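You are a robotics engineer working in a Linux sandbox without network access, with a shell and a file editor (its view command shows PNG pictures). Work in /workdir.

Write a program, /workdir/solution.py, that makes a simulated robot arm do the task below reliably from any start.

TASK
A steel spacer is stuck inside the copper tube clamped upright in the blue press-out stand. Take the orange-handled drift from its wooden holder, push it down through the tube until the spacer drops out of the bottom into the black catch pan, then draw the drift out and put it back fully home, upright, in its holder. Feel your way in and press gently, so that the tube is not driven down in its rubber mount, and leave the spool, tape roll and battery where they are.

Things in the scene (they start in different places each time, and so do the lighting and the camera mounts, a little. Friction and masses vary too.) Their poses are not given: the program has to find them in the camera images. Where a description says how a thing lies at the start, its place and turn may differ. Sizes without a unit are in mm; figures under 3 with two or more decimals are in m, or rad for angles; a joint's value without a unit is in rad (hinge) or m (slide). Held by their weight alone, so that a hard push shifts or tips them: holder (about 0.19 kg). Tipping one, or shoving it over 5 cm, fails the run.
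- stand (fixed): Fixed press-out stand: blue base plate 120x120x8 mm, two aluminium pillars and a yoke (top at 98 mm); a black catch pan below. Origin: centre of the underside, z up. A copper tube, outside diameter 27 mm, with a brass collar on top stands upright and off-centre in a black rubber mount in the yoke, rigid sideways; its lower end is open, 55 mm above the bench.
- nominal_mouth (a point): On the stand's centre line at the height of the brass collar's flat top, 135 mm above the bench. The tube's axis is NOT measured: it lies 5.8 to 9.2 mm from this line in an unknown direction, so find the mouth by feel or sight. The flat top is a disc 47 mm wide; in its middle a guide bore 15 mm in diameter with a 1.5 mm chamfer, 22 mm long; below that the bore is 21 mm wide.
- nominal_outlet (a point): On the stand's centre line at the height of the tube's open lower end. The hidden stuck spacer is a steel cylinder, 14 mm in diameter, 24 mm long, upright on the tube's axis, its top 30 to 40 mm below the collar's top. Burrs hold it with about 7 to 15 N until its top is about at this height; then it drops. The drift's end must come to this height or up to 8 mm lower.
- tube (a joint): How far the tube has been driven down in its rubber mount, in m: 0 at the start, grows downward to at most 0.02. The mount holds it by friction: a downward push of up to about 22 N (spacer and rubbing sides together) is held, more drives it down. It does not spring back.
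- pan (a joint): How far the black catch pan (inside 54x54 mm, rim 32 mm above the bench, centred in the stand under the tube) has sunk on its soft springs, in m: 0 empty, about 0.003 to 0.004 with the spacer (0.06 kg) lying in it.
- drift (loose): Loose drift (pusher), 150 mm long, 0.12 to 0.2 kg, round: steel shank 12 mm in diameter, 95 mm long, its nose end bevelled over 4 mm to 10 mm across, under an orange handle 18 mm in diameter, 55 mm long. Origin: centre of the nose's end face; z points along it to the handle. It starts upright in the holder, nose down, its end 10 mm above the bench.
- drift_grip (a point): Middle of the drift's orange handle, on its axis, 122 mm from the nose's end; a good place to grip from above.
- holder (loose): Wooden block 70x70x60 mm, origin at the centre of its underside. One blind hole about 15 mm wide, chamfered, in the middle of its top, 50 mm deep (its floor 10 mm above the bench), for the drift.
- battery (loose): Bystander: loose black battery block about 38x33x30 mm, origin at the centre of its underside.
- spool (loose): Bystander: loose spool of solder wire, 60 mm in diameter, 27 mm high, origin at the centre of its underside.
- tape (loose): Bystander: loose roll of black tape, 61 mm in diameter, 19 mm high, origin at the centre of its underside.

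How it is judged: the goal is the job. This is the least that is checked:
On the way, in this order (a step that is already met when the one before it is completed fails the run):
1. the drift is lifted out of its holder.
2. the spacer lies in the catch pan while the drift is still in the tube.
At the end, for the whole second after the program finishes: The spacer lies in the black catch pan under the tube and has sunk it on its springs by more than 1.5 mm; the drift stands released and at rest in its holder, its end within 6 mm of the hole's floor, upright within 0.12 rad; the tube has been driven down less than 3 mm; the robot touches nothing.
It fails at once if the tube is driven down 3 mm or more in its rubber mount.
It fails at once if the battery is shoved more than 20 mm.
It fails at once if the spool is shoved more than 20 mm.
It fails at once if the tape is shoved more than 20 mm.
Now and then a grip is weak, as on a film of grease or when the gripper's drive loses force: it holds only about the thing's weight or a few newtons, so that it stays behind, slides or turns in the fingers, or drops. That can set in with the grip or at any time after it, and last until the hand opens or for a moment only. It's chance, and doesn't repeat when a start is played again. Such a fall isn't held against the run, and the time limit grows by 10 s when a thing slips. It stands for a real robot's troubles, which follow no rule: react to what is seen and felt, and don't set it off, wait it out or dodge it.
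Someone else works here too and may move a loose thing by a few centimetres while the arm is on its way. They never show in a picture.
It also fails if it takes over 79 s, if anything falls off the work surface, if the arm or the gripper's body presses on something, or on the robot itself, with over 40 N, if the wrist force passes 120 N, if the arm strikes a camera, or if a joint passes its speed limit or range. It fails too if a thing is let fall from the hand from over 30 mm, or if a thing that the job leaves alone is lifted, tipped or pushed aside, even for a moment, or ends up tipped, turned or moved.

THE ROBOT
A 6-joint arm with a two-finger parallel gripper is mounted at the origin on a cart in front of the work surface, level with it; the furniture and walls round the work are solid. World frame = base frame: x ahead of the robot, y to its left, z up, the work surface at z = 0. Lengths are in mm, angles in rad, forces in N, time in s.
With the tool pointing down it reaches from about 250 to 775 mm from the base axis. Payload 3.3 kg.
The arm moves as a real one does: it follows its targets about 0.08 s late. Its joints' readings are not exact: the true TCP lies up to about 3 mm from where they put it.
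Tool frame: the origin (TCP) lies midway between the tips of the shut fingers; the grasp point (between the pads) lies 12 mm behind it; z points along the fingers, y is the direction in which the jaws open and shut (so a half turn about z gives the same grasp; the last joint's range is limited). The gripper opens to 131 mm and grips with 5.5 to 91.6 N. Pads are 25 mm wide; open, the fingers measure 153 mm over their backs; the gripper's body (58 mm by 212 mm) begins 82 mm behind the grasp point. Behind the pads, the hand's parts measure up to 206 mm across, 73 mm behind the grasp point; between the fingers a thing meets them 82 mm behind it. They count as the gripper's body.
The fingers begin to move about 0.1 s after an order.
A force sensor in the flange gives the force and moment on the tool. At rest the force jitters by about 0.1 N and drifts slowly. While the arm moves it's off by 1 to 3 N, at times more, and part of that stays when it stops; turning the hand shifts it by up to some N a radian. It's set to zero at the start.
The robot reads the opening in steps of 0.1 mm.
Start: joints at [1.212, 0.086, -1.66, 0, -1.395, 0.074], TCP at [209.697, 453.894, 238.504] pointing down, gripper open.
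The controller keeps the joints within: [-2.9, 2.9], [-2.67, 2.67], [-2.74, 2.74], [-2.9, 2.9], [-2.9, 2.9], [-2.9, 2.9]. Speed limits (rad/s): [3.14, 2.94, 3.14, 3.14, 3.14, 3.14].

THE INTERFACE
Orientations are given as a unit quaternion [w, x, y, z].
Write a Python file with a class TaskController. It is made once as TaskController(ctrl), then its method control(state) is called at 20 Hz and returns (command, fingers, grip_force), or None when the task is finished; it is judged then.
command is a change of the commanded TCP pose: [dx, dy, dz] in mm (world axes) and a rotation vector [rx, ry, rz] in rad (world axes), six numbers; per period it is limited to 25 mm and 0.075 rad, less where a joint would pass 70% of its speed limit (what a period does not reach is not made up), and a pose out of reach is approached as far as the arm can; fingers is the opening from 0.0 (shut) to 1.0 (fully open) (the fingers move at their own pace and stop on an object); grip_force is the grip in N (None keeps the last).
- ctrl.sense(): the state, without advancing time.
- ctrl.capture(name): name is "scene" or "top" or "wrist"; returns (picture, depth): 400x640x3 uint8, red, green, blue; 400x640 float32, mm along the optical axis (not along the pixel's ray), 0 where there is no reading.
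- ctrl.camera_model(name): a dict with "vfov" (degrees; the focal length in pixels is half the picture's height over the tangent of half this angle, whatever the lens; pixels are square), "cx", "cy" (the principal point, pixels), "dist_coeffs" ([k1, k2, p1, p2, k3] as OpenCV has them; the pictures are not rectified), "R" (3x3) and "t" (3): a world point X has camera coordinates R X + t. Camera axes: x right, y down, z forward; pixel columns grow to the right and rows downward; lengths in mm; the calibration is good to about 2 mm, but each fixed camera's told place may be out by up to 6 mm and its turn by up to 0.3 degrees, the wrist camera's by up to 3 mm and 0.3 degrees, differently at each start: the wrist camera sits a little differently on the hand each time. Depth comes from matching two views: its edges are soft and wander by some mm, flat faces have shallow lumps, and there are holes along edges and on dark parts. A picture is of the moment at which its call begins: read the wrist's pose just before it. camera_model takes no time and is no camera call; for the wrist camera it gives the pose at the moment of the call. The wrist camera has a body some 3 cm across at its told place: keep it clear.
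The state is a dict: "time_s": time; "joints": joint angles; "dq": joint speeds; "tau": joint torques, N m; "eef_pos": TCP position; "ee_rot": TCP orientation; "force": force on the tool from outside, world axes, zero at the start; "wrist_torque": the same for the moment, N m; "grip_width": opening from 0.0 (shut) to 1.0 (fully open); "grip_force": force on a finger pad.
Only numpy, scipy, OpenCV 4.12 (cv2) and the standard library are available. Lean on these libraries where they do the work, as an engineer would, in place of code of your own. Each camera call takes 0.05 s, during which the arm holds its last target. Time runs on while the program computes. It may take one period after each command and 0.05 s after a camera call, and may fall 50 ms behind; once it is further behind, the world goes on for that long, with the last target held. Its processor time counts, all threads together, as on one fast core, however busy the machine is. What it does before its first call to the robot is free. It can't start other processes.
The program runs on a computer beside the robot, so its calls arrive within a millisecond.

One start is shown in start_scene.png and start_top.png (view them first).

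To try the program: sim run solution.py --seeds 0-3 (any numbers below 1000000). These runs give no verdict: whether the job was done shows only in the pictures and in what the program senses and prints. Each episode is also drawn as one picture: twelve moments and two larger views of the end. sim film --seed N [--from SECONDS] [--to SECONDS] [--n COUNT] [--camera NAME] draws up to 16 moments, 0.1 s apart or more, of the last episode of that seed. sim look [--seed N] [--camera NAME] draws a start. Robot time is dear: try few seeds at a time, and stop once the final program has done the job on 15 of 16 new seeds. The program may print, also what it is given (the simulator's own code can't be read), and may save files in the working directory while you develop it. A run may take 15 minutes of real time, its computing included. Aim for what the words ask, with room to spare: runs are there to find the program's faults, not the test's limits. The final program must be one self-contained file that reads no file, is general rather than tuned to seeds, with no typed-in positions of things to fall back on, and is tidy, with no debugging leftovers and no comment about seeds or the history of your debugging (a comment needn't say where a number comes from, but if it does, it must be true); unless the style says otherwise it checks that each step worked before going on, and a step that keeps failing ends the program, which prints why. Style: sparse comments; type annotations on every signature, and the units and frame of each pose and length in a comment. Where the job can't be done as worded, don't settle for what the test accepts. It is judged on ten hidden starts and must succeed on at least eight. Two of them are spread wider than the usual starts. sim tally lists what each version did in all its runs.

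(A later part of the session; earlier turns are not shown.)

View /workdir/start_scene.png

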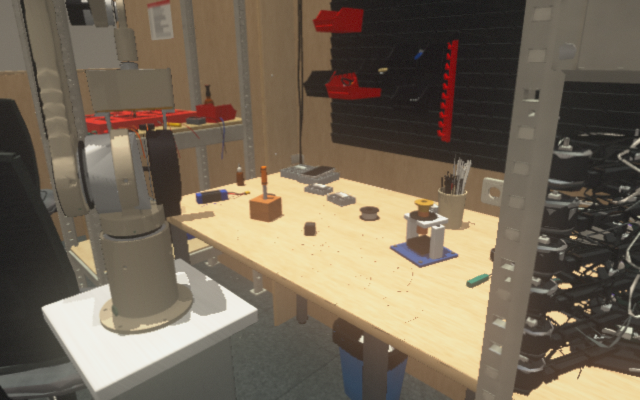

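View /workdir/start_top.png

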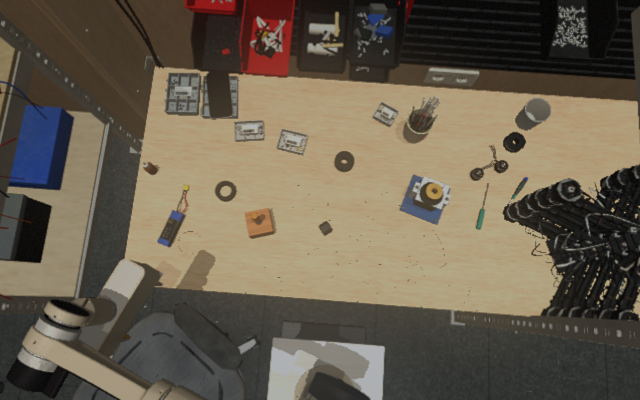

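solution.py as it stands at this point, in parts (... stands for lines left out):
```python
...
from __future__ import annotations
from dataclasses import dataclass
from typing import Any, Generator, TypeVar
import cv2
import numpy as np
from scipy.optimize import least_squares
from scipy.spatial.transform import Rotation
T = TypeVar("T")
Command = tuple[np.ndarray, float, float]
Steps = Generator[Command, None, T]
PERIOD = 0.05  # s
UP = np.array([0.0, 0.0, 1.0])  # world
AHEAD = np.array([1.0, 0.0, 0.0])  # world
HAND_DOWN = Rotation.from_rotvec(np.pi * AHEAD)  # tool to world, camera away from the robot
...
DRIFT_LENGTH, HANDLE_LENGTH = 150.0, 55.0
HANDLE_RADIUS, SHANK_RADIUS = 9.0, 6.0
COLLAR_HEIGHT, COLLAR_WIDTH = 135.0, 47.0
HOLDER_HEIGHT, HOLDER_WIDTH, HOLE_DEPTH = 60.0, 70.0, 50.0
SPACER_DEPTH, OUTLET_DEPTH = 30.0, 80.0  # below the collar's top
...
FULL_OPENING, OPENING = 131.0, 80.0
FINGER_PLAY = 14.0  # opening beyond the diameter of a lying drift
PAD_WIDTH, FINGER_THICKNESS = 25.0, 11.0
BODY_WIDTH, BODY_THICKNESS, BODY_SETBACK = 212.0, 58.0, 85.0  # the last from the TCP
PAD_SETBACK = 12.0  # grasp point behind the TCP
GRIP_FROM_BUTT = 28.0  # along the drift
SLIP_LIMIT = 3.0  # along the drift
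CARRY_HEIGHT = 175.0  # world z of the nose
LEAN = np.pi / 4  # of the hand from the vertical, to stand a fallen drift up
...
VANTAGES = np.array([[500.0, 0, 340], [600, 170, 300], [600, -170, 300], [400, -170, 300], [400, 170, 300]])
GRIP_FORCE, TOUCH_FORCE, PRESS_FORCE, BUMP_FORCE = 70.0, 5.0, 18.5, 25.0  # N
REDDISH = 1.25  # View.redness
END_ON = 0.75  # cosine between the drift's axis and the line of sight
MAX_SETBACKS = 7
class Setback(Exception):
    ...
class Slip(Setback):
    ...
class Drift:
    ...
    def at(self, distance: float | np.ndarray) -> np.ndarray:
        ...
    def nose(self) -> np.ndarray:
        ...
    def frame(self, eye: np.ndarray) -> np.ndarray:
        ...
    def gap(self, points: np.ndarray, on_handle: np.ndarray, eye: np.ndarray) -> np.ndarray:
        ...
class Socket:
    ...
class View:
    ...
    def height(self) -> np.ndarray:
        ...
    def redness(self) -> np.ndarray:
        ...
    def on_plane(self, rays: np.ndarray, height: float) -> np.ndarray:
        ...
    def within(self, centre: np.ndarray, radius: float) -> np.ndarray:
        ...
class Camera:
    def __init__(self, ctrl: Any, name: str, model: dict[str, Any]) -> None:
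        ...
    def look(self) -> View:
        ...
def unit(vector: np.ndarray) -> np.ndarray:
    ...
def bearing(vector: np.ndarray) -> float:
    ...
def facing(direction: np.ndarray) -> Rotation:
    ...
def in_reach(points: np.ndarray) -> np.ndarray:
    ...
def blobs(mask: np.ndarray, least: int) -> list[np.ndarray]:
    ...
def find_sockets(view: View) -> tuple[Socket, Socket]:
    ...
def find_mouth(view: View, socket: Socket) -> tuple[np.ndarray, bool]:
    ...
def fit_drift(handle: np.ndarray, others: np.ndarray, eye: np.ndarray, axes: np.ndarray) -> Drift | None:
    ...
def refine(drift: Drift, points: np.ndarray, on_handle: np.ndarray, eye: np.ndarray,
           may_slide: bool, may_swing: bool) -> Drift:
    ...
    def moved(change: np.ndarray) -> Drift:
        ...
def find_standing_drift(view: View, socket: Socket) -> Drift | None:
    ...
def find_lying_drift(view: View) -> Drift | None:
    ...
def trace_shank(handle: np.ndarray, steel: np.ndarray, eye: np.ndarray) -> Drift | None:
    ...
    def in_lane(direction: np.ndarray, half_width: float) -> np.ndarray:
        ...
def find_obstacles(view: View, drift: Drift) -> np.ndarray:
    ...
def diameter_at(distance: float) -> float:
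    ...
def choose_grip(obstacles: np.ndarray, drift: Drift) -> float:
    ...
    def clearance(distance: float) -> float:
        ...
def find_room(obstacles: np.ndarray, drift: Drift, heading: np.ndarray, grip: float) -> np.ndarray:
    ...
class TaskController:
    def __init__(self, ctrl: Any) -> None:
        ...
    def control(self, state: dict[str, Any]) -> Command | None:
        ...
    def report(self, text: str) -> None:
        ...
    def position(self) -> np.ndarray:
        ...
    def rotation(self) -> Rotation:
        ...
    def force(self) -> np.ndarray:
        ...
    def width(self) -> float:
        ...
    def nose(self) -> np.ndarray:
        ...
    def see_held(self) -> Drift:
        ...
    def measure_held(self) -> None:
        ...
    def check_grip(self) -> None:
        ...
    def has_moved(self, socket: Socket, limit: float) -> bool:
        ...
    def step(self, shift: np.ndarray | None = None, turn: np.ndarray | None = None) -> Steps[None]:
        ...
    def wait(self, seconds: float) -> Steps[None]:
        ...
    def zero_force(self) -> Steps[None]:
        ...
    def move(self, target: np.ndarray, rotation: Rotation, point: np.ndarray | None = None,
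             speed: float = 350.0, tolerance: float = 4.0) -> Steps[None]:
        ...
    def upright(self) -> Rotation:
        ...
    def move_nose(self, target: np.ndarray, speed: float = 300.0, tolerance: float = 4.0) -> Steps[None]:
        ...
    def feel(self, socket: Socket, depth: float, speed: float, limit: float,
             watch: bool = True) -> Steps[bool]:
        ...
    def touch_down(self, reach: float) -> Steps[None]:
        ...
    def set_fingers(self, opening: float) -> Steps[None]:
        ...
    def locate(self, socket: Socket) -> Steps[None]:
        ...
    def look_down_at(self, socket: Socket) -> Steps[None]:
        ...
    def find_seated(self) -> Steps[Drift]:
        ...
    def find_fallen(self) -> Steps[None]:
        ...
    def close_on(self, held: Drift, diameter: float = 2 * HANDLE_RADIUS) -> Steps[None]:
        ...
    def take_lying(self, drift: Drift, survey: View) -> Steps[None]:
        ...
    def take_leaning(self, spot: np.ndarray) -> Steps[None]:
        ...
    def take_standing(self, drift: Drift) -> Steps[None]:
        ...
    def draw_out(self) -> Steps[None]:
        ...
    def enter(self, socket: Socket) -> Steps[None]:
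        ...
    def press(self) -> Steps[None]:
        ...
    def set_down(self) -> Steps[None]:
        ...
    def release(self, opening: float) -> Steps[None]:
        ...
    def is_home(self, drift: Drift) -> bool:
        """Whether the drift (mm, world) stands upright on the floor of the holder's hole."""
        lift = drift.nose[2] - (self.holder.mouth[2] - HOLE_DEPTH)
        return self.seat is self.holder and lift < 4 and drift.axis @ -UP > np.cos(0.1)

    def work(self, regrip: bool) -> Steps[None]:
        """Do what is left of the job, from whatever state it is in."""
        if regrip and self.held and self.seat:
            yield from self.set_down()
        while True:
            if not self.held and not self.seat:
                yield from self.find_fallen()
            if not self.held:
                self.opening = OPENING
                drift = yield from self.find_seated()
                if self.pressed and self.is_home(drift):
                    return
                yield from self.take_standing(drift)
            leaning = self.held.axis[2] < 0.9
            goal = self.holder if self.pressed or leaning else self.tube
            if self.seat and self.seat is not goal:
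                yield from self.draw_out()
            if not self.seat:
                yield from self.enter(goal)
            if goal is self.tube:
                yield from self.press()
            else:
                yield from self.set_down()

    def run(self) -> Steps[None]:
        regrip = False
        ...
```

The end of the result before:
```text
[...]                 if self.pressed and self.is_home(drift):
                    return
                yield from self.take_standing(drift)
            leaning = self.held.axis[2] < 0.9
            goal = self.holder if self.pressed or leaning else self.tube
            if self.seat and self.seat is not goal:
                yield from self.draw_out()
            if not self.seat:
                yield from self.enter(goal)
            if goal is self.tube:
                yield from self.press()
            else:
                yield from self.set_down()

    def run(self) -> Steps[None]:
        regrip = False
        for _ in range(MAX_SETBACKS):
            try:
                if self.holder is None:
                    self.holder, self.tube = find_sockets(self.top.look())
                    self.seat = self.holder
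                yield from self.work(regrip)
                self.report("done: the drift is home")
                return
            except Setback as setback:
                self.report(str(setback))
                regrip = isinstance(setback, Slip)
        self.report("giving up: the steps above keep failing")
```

```bash
cd /workdir; python3 - <<'E'
s=open('solution.py').read()
def rep(a,b,n=1):
    global s
    assert s.count(a)==n,a
    s=s.replace(a,b)
rep('''        return self.seat is self.holder and lift < 4 and drift.axis @ -UP > np.cos(0.1)
''','''        tilt = np.arccos(min(-drift.axis[2], 1.0))
        self.report(f"the drift's end is {lift:.1f} mm above the hole's floor, its tilt {tilt:.2f} rad")
        return bool(lift < 4 and tilt < 0.1)
''')
rep('''        while True:
            if not self.held and not self.seat:''','''        put_back = False
        while True:
            if not self.held and not self.seat:''')
rep('''                if self.pressed and self.is_home(drift):
                    return
''','''                if self.pressed and self.seat is self.holder and self.is_home(drift):
                    return
                if put_back:
                    raise Setback("the drift did not go home")
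''')
rep('''            else:
                yield from self.set_down()

''','''            else:
                yield from self.set_down()
                put_back = self.pressed

''')
open('solution.py','w').write(s)
E
rm -f d/r_*; sim run solution.py --seeds 100-107 | grep -v 'drawn out'
```

```text
seed 100: ran (35.03 s, 0.13 s of it while the program computed)
  peaks (forces smoothed over 0.04 s; joint_speed as a share of its limit): {'wrist_N': 6.26, 'joint_speed': 0.23}
  printed:
     20.1 s  the nose is past the outlet and free: the spacer is out
     33.5 s  the drift's end is -0.3 mm above the hole's floor, its tilt 0.03 rad
     33.5 s  done: the drift is home
seed 101: ran (35.1 s, 0.1 s of it while the program computed)
  peaks (forces smoothed over 0.04 s; joint_speed as a share of its limit): {'wrist_N': 6.62, 'joint_speed': 0.25}
  printed:
     20.6 s  the nose is past the outlet and free: the spacer is out
     33.6 s  the drift's end is -0.1 mm above the hole's floor, its tilt 0.01 rad
     33.6 s  done: the drift is home
seed 102: ran (35.6 s, 0.05 s of it while the program computed)
  peaks (forces smoothed over 0.04 s; joint_speed as a share of its limit): {'wrist_N': 7.25, 'joint_speed': 0.25}
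  printed:
     20.2 s  the nose is past the outlet and free: the spacer is out
     34.1 s  the drift's end is -0.1 mm above the hole's floor, its tilt 0.01 rad
     34.1 s  done: the drift is home
seed 103: ran (38.15 s, 0.1 s of it while the program computed)
  peaks (forces smoothed over 0.04 s; joint_speed as a share of its limit): {'wrist_N': 4.93, 'joint_speed': 0.3}
  printed:
     22.6 s  the nose is past the outlet and free: the spacer is out
     36.6 s  the drift's end is 0.5 mm above the hole's floor, its tilt 0.02 rad
     36.6 s  done: the drift is home
seed 104: ran (46.55 s, 0.05 s of it while the program computed)
  peaks (forces smoothed over 0.04 s; joint_speed as a share of its limit): {'wrist_N': 6.15, 'joint_speed': 0.24}
  printed:
     15.3 s  the grip has gone weak
     21.4 s  the grip has gone weak
     31.9 s  the nose is past the outlet and free: the spacer is out
     45.0 s  the drift's end is -0.5 mm above the hole's floor, its tilt 0.03 rad
     45.0 s  done: the drift is home
seed 105: ran (34.05 s, 0.05 s of it while the program computed)
  peaks (forces smoothed over 0.04 s; joint_speed as a share of its limit): {'wrist_N': 5.34, 'joint_speed': 0.25}
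  printed:
     19.6 s  the nose is past the outlet and free: the spacer is out
     32.5 s  the drift's end is 0.3 mm above the hole's floor, its tilt 0.01 rad
     32.5 s  done: the drift is home
seed 106: ran (35.53 s, 0.08 s of it while the program computed)
  peaks (forces smoothed over 0.04 s; joint_speed as a share of its limit): {'wrist_N': 5.84, 'joint_speed': 0.29}
  printed:
     20.6 s  the nose is past the outlet and free: the spacer is out
     34.0 s  the drift's end is -1.4 mm above the hole's floor, its tilt 0.03 rad
     34.0 s  done: the drift is home
seed 107: ran (34.84 s, 0.14 s of it while the program computed)
  peaks (forces smoothed over 0.04 s; joint_speed as a share of its limit): {'wrist_N': 6.29, 'joint_speed': 0.26}
  printed:
     20.2 s  the nose is past the outlet and free: the spacer is out
     33.3 s  the drift's end is 0.4 mm above the hole's floor, its tilt 0.03 rad
     33.3 s  done: the drift is home
seed 100 drawn, picture: /workdir/pics/film_44_100.png
seed 101 drawn, picture: /workdir/pics/film_44_101.png
seed 102 drawn, picture: /workdir/pics/film_44_102.png
seed 103 drawn, picture: /workdir/pics/film_44_103.png
seed 104 drawn, picture: /workdir/pics/film_44_104.png
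seed 105 drawn, picture: /workdir/pics/film_44_105.png
seed 106 drawn, picture: /workdir/pics/film_44_106.png
seed 107 drawn, picture: /workdir/pics/film_44_107.png
8 run
```

```bash
cd /workdir; sim run solution.py --seeds 108-115 | grep -v 'drawn'
```

View /workdir/pics/film_44_104.png

```text
seed 108: ran (41.04 s, 0.19 s of it while the program computed)
  peaks (forces smoothed over 0.04 s; joint_speed as a share of its limit): {'wrist_N': 6.68, 'joint_speed': 0.24}
  printed:
      5.7 s  the grip has gone weak
     26.6 s  the nose is past the outlet and free: the spacer is out
     39.5 s  the drift's end is -0.3 mm above the hole's floor, its tilt 0.06 rad
     39.5 s  done: the drift is home
seed 109: ran (36.23 s, 0.12 s of it while the program computed)
  peaks (forces smoothed over 0.04 s; joint_speed as a share of its limit): {'wrist_N': 3.95, 'joint_speed': 0.27}
  printed:
     21.1 s  the nose is past the outlet and free: the spacer is out
     34.7 s  the drift's end is -0.5 mm above the hole's floor, its tilt 0.03 rad
     34.7 s  done: the drift is home
seed 110: ran (38.83 s, 0.28 s of it while the program computed)
  peaks (forces smoothed over 0.04 s; joint_speed as a share of its limit): {'wrist_N': 3.59, 'joint_speed': 0.27}
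  printed:
     23.2 s  the nose is past the outlet and free: the spacer is out
     37.3 s  the drift's end is 0.3 mm above the hole's floor, its tilt 0.03 rad
     37.3 s  done: the drift is home
seed 111: ran (34.69 s, 0.34 s of it while the program computed)
  peaks (forces smoothed over 0.04 s; joint_speed as a share of its limit): {'wrist_N': 5.93, 'joint_speed': 0.25}
  printed:
     19.9 s  the nose is past the outlet and free: the spacer is out
     33.2 s  the drift's end is -0.0 mm above the hole's floor, its tilt 0.02 rad
     33.2 s  done: the drift is home
seed 112: ran (33.06 s, 0.06 s of it while the program computed)
  peaks (forces smoothed over 0.04 s; joint_speed as a share of its limit): {'wrist_N': 5.42, 'joint_speed': 0.25}
  printed:
     19.1 s  the nose is past the outlet and free: the spacer is out
     31.6 s  the drift's end is 0.7 mm above the hole's floor, its tilt 0.00 rad
     31.6 s  done: the drift is home
seed 113: ran (34.53 s, 0.23 s of it while the program computed)
  peaks (forces smoothed over 0.04 s; joint_speed as a share of its limit): {'wrist_N': 8.67, 'joint_speed': 0.26}
  printed:
     19.6 s  the nose is past the outlet and free: the spacer is out
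     33.0 s  the drift's end is 0.1 mm above the hole's floor, its tilt 0.03 rad
     33.0 s  done: the drift is home
seed 114: ran (36.32 s, 0.07 s of it while the program computed)
  peaks (forces smoothed over 0.04 s; joint_speed as a share of its limit): {'wrist_N': 4.61, 'joint_speed': 0.27}
  printed:
     21.2 s  the nose is past the outlet and free: the spacer is out
     34.8 s  the drift's end is -0.8 mm above the hole's floor, its tilt 0.01 rad
     34.8 s  done: the drift is home
seed 115: ran (35.93 s, 0.08 s of it while the program computed)
  peaks (forces smoothed over 0.04 s; joint_speed as a share of its limit): {'wrist_N': 5.5, 'joint_speed': 0.31}
  printed:
     20.9 s  the nose is past the outlet and free: the spacer is out
     34.4 s  the drift's end is 0.2 mm above the hole's floor, its tilt 0.01 rad
     34.4 s  done: the drift is home
8 run
```

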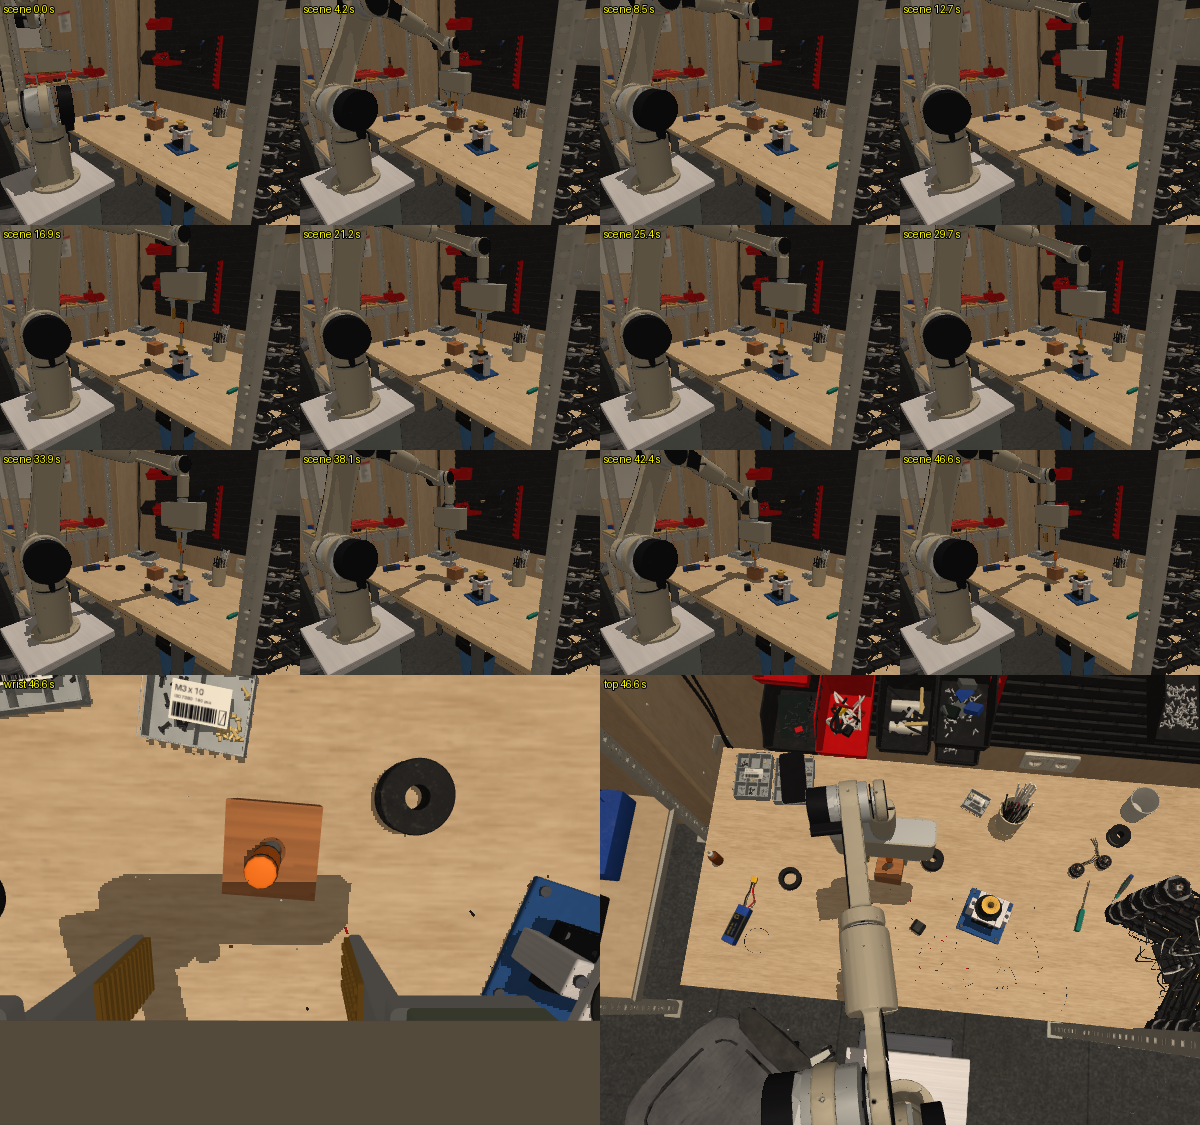

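```bash
cd /workdir; python3 -c "
import cv2,glob,numpy as np
I=[cv2.resize(cv2.imread(sorted(glob.glob('pics/film_*_%d.png'%s))[-1])[675:],None,fx=.4,fy=.4,interpolation=cv2.INTER_AREA) for s in range(100,116)]
cv2.imwrite('a.png',np.vstack([np.hstack(I[i:i+4]) for i in range(0,16,4)]))"; sim tally | tail -30; grep -n -i -E 'seed|pickle|open\(' solution.py; wc -l solution.py
```

View /workdir/a.png

```text
versions 1-5: 16 runs
version 6, dev.py: 3 runs, on seeds 4-6; peak wrist force 69 N, highest fall 10 mm, largest shift of a thing to be left alone 66 mm
version 7, dev.py: 1 runs, on seeds 4; peak wrist force 3 N, highest fall 130 mm, largest shift of a thing to be left alone 0 mm
version 8, dev.py: 1 runs, on seeds 4; peak wrist force 124 N, highest fall 130 mm, largest shift of a thing to be left alone 19 mm
version 9, dev.py: 1 runs, on seeds 4; peak wrist force 121 N, highest fall 143 mm, largest shift of a thing to be left alone 15 mm
version 10, dev.py: 1 runs, on seeds 4; peak wrist force 25 N, highest fall 138 mm, largest shift of a thing to be left alone 62 mm
version 11, dev.py: 2 runs, on seeds 5-6; peak wrist force 86 N, highest fall 136 mm, largest shift of a thing to be left alone 66 mm
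version 12, dev.py: 2 runs, on seeds 5-6; peak wrist force 17 N, highest fall 185 mm, largest shift of a thing to be left alone 67 mm
version 13, dev.py: 6 runs, on seeds 7-12; peak wrist force 9 N, highest fall 11 mm, largest shift of a thing to be left alone 67 mm
version 14, dev.py: 1 runs, on seeds 13; peak wrist force 6 N, highest fall 11 mm, largest shift of a thing to be left alone 62 mm
version 15, dev.py: 1 runs, on seeds 14; peak wrist force 4 N, highest fall 10 mm, largest shift of a thing to be left alone 63 mm
version 16, dev.py: 1 runs, on seeds 15; peak wrist force 32 N, highest fall 131 mm, largest shift of a thing to be left alone 67 mm
version 17, solution.py as it stands: 16 runs, on seeds 100-115; peak wrist force 9 N, highest fall 11 mm, largest shift of a thing to be left alone 68 mm
802 solution.py
```

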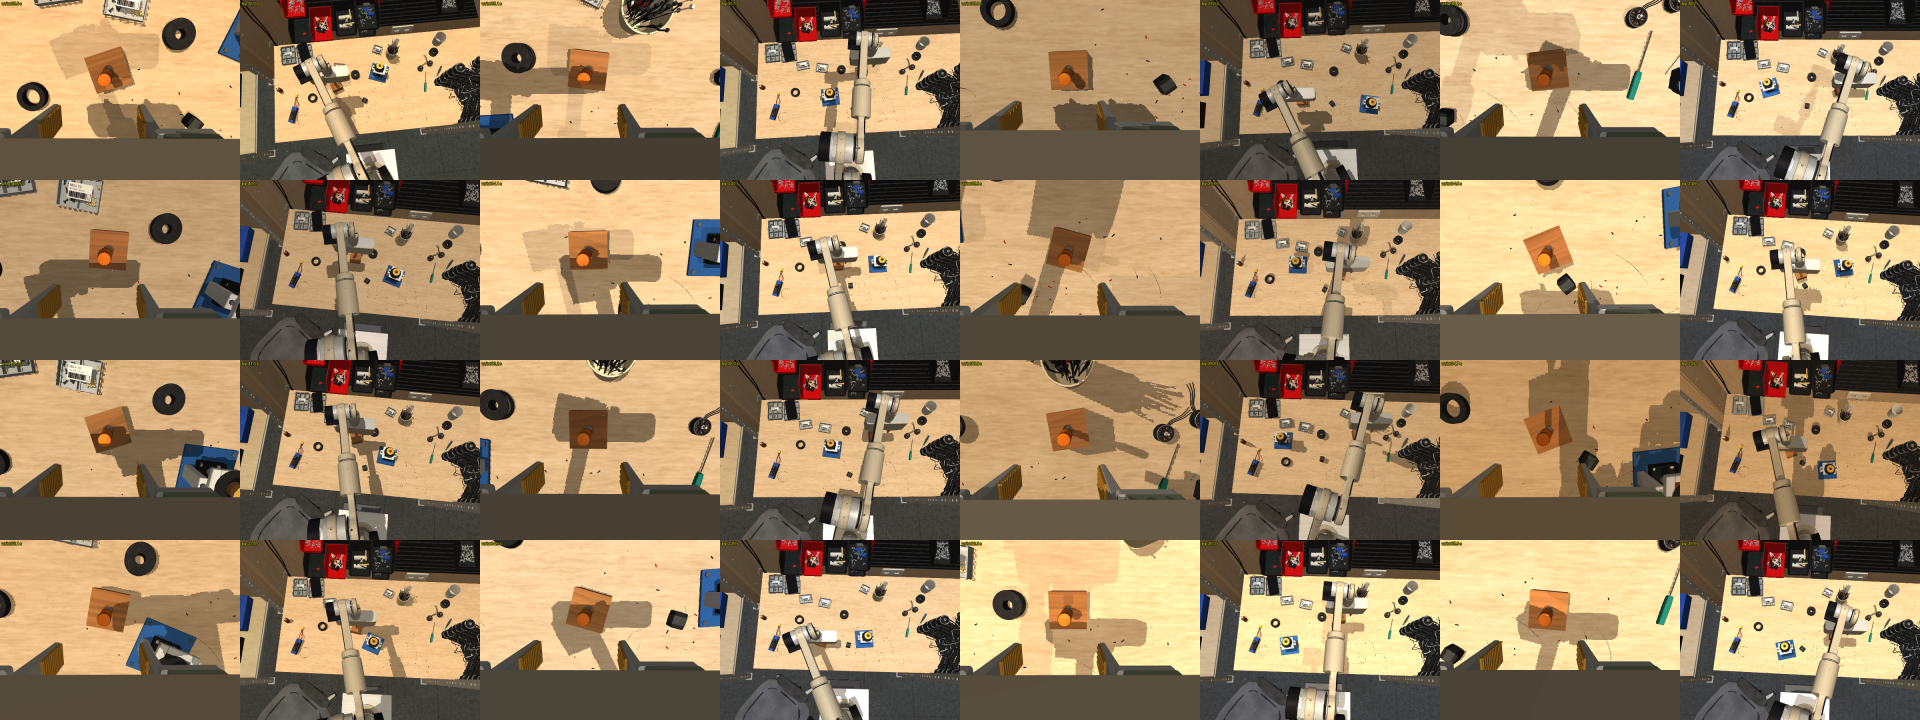

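```bash
cd /workdir; for s in $(seq 100 115); do sim film --seed $s --from 0 --to 33 --n 4 --camera top; done > films.txt; head -2 films.txt; python3 -c "
import cv2;print(cv2.imread(open('films.txt').read().split()[1]).shape)"; cp $(head -1 films.txt | cut -d' ' -f2) b.png
```

View /workdir/b.png

```text
picture: /workdir/pics/part_4_100.png
picture: /workdir/pics/part_5_101.png
(900, 1200, 3)
```

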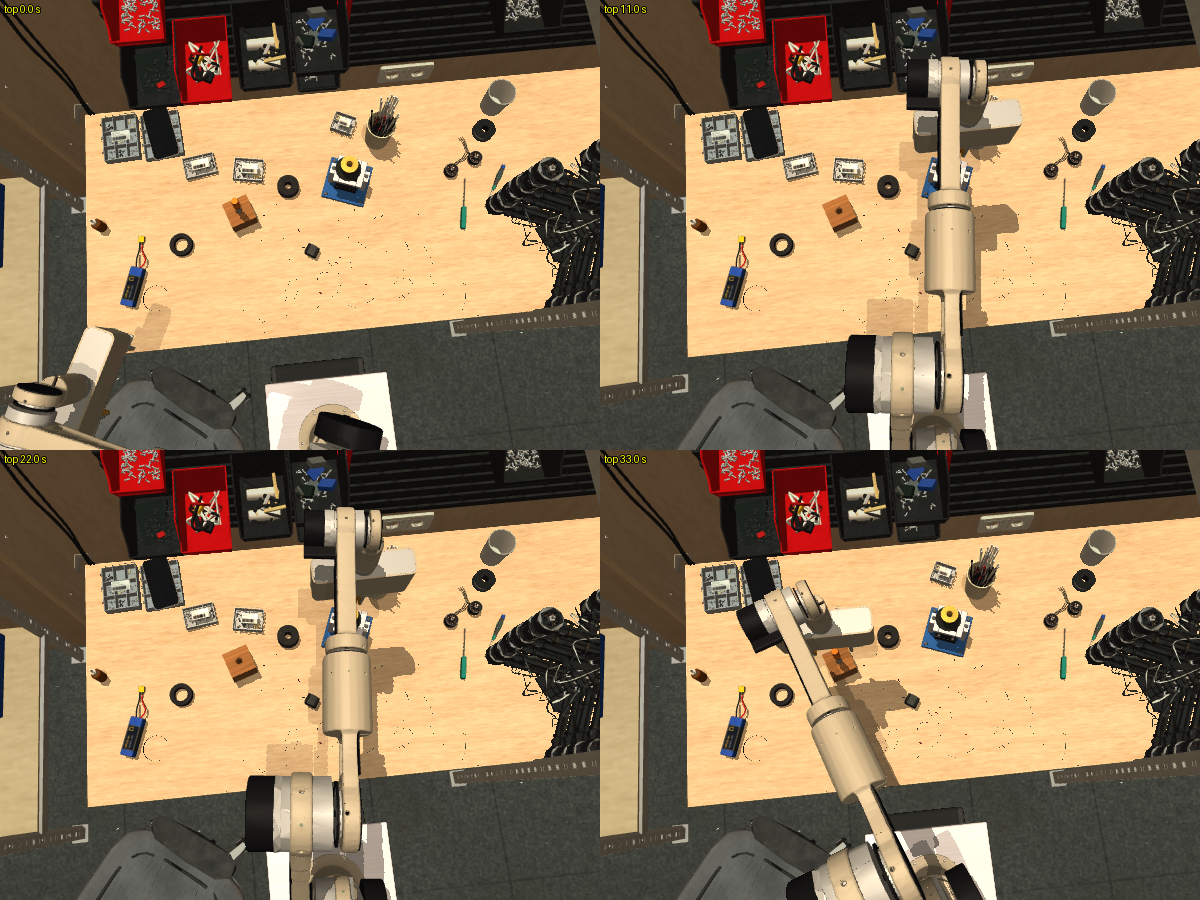

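```bash
cd /workdir; python3 -c "
import cv2,numpy as np
I=[]
for f in open('films.txt').read().split()[1::2]:
    a=cv2.imread(f);s,e=a[130:330,130:460],a[580:780,730:1060]
    g=lambda x:cv2.cvtColor(x,cv2.COLOR_BGR2GRAY)
    I.append(cv2.resize(np.dstack([g(e),g(e),g(s)]),None,fx=1.3,fy=1.3))
cv2.imwrite('a.png',np.vstack([np.hstack(I[i:i+4]) for i in range(0,16,4)]))"
```

View /workdir/a.png

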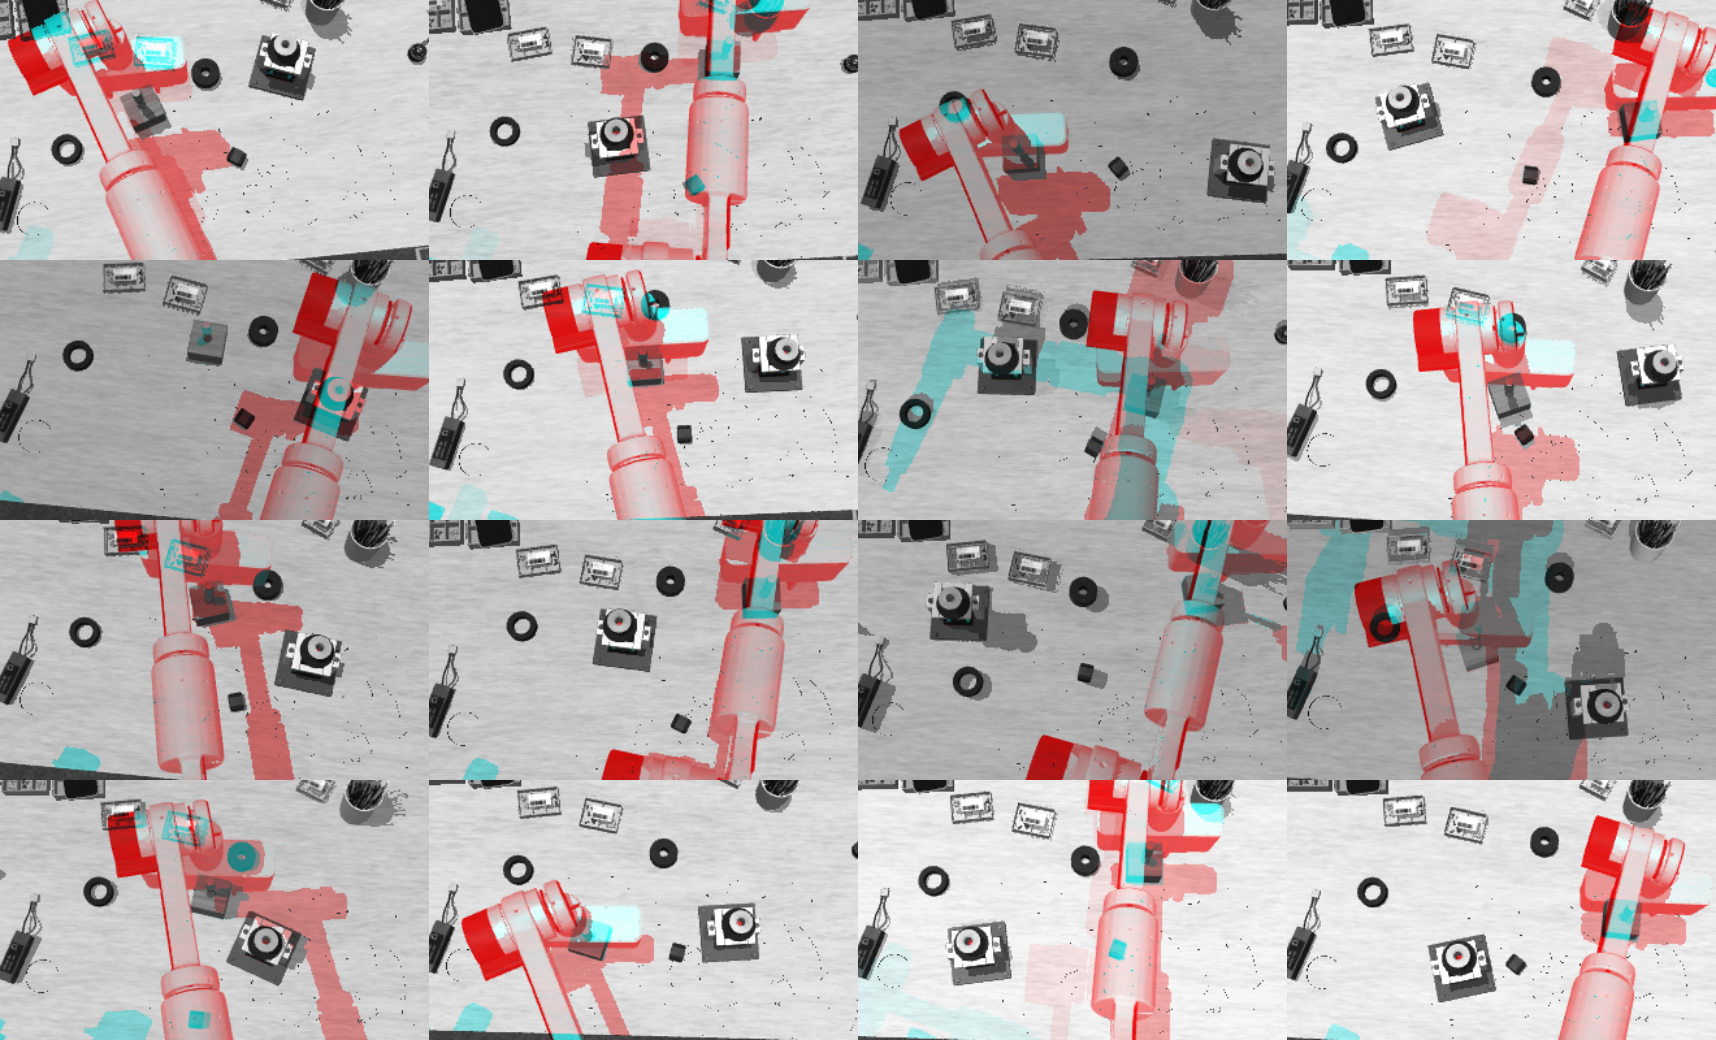

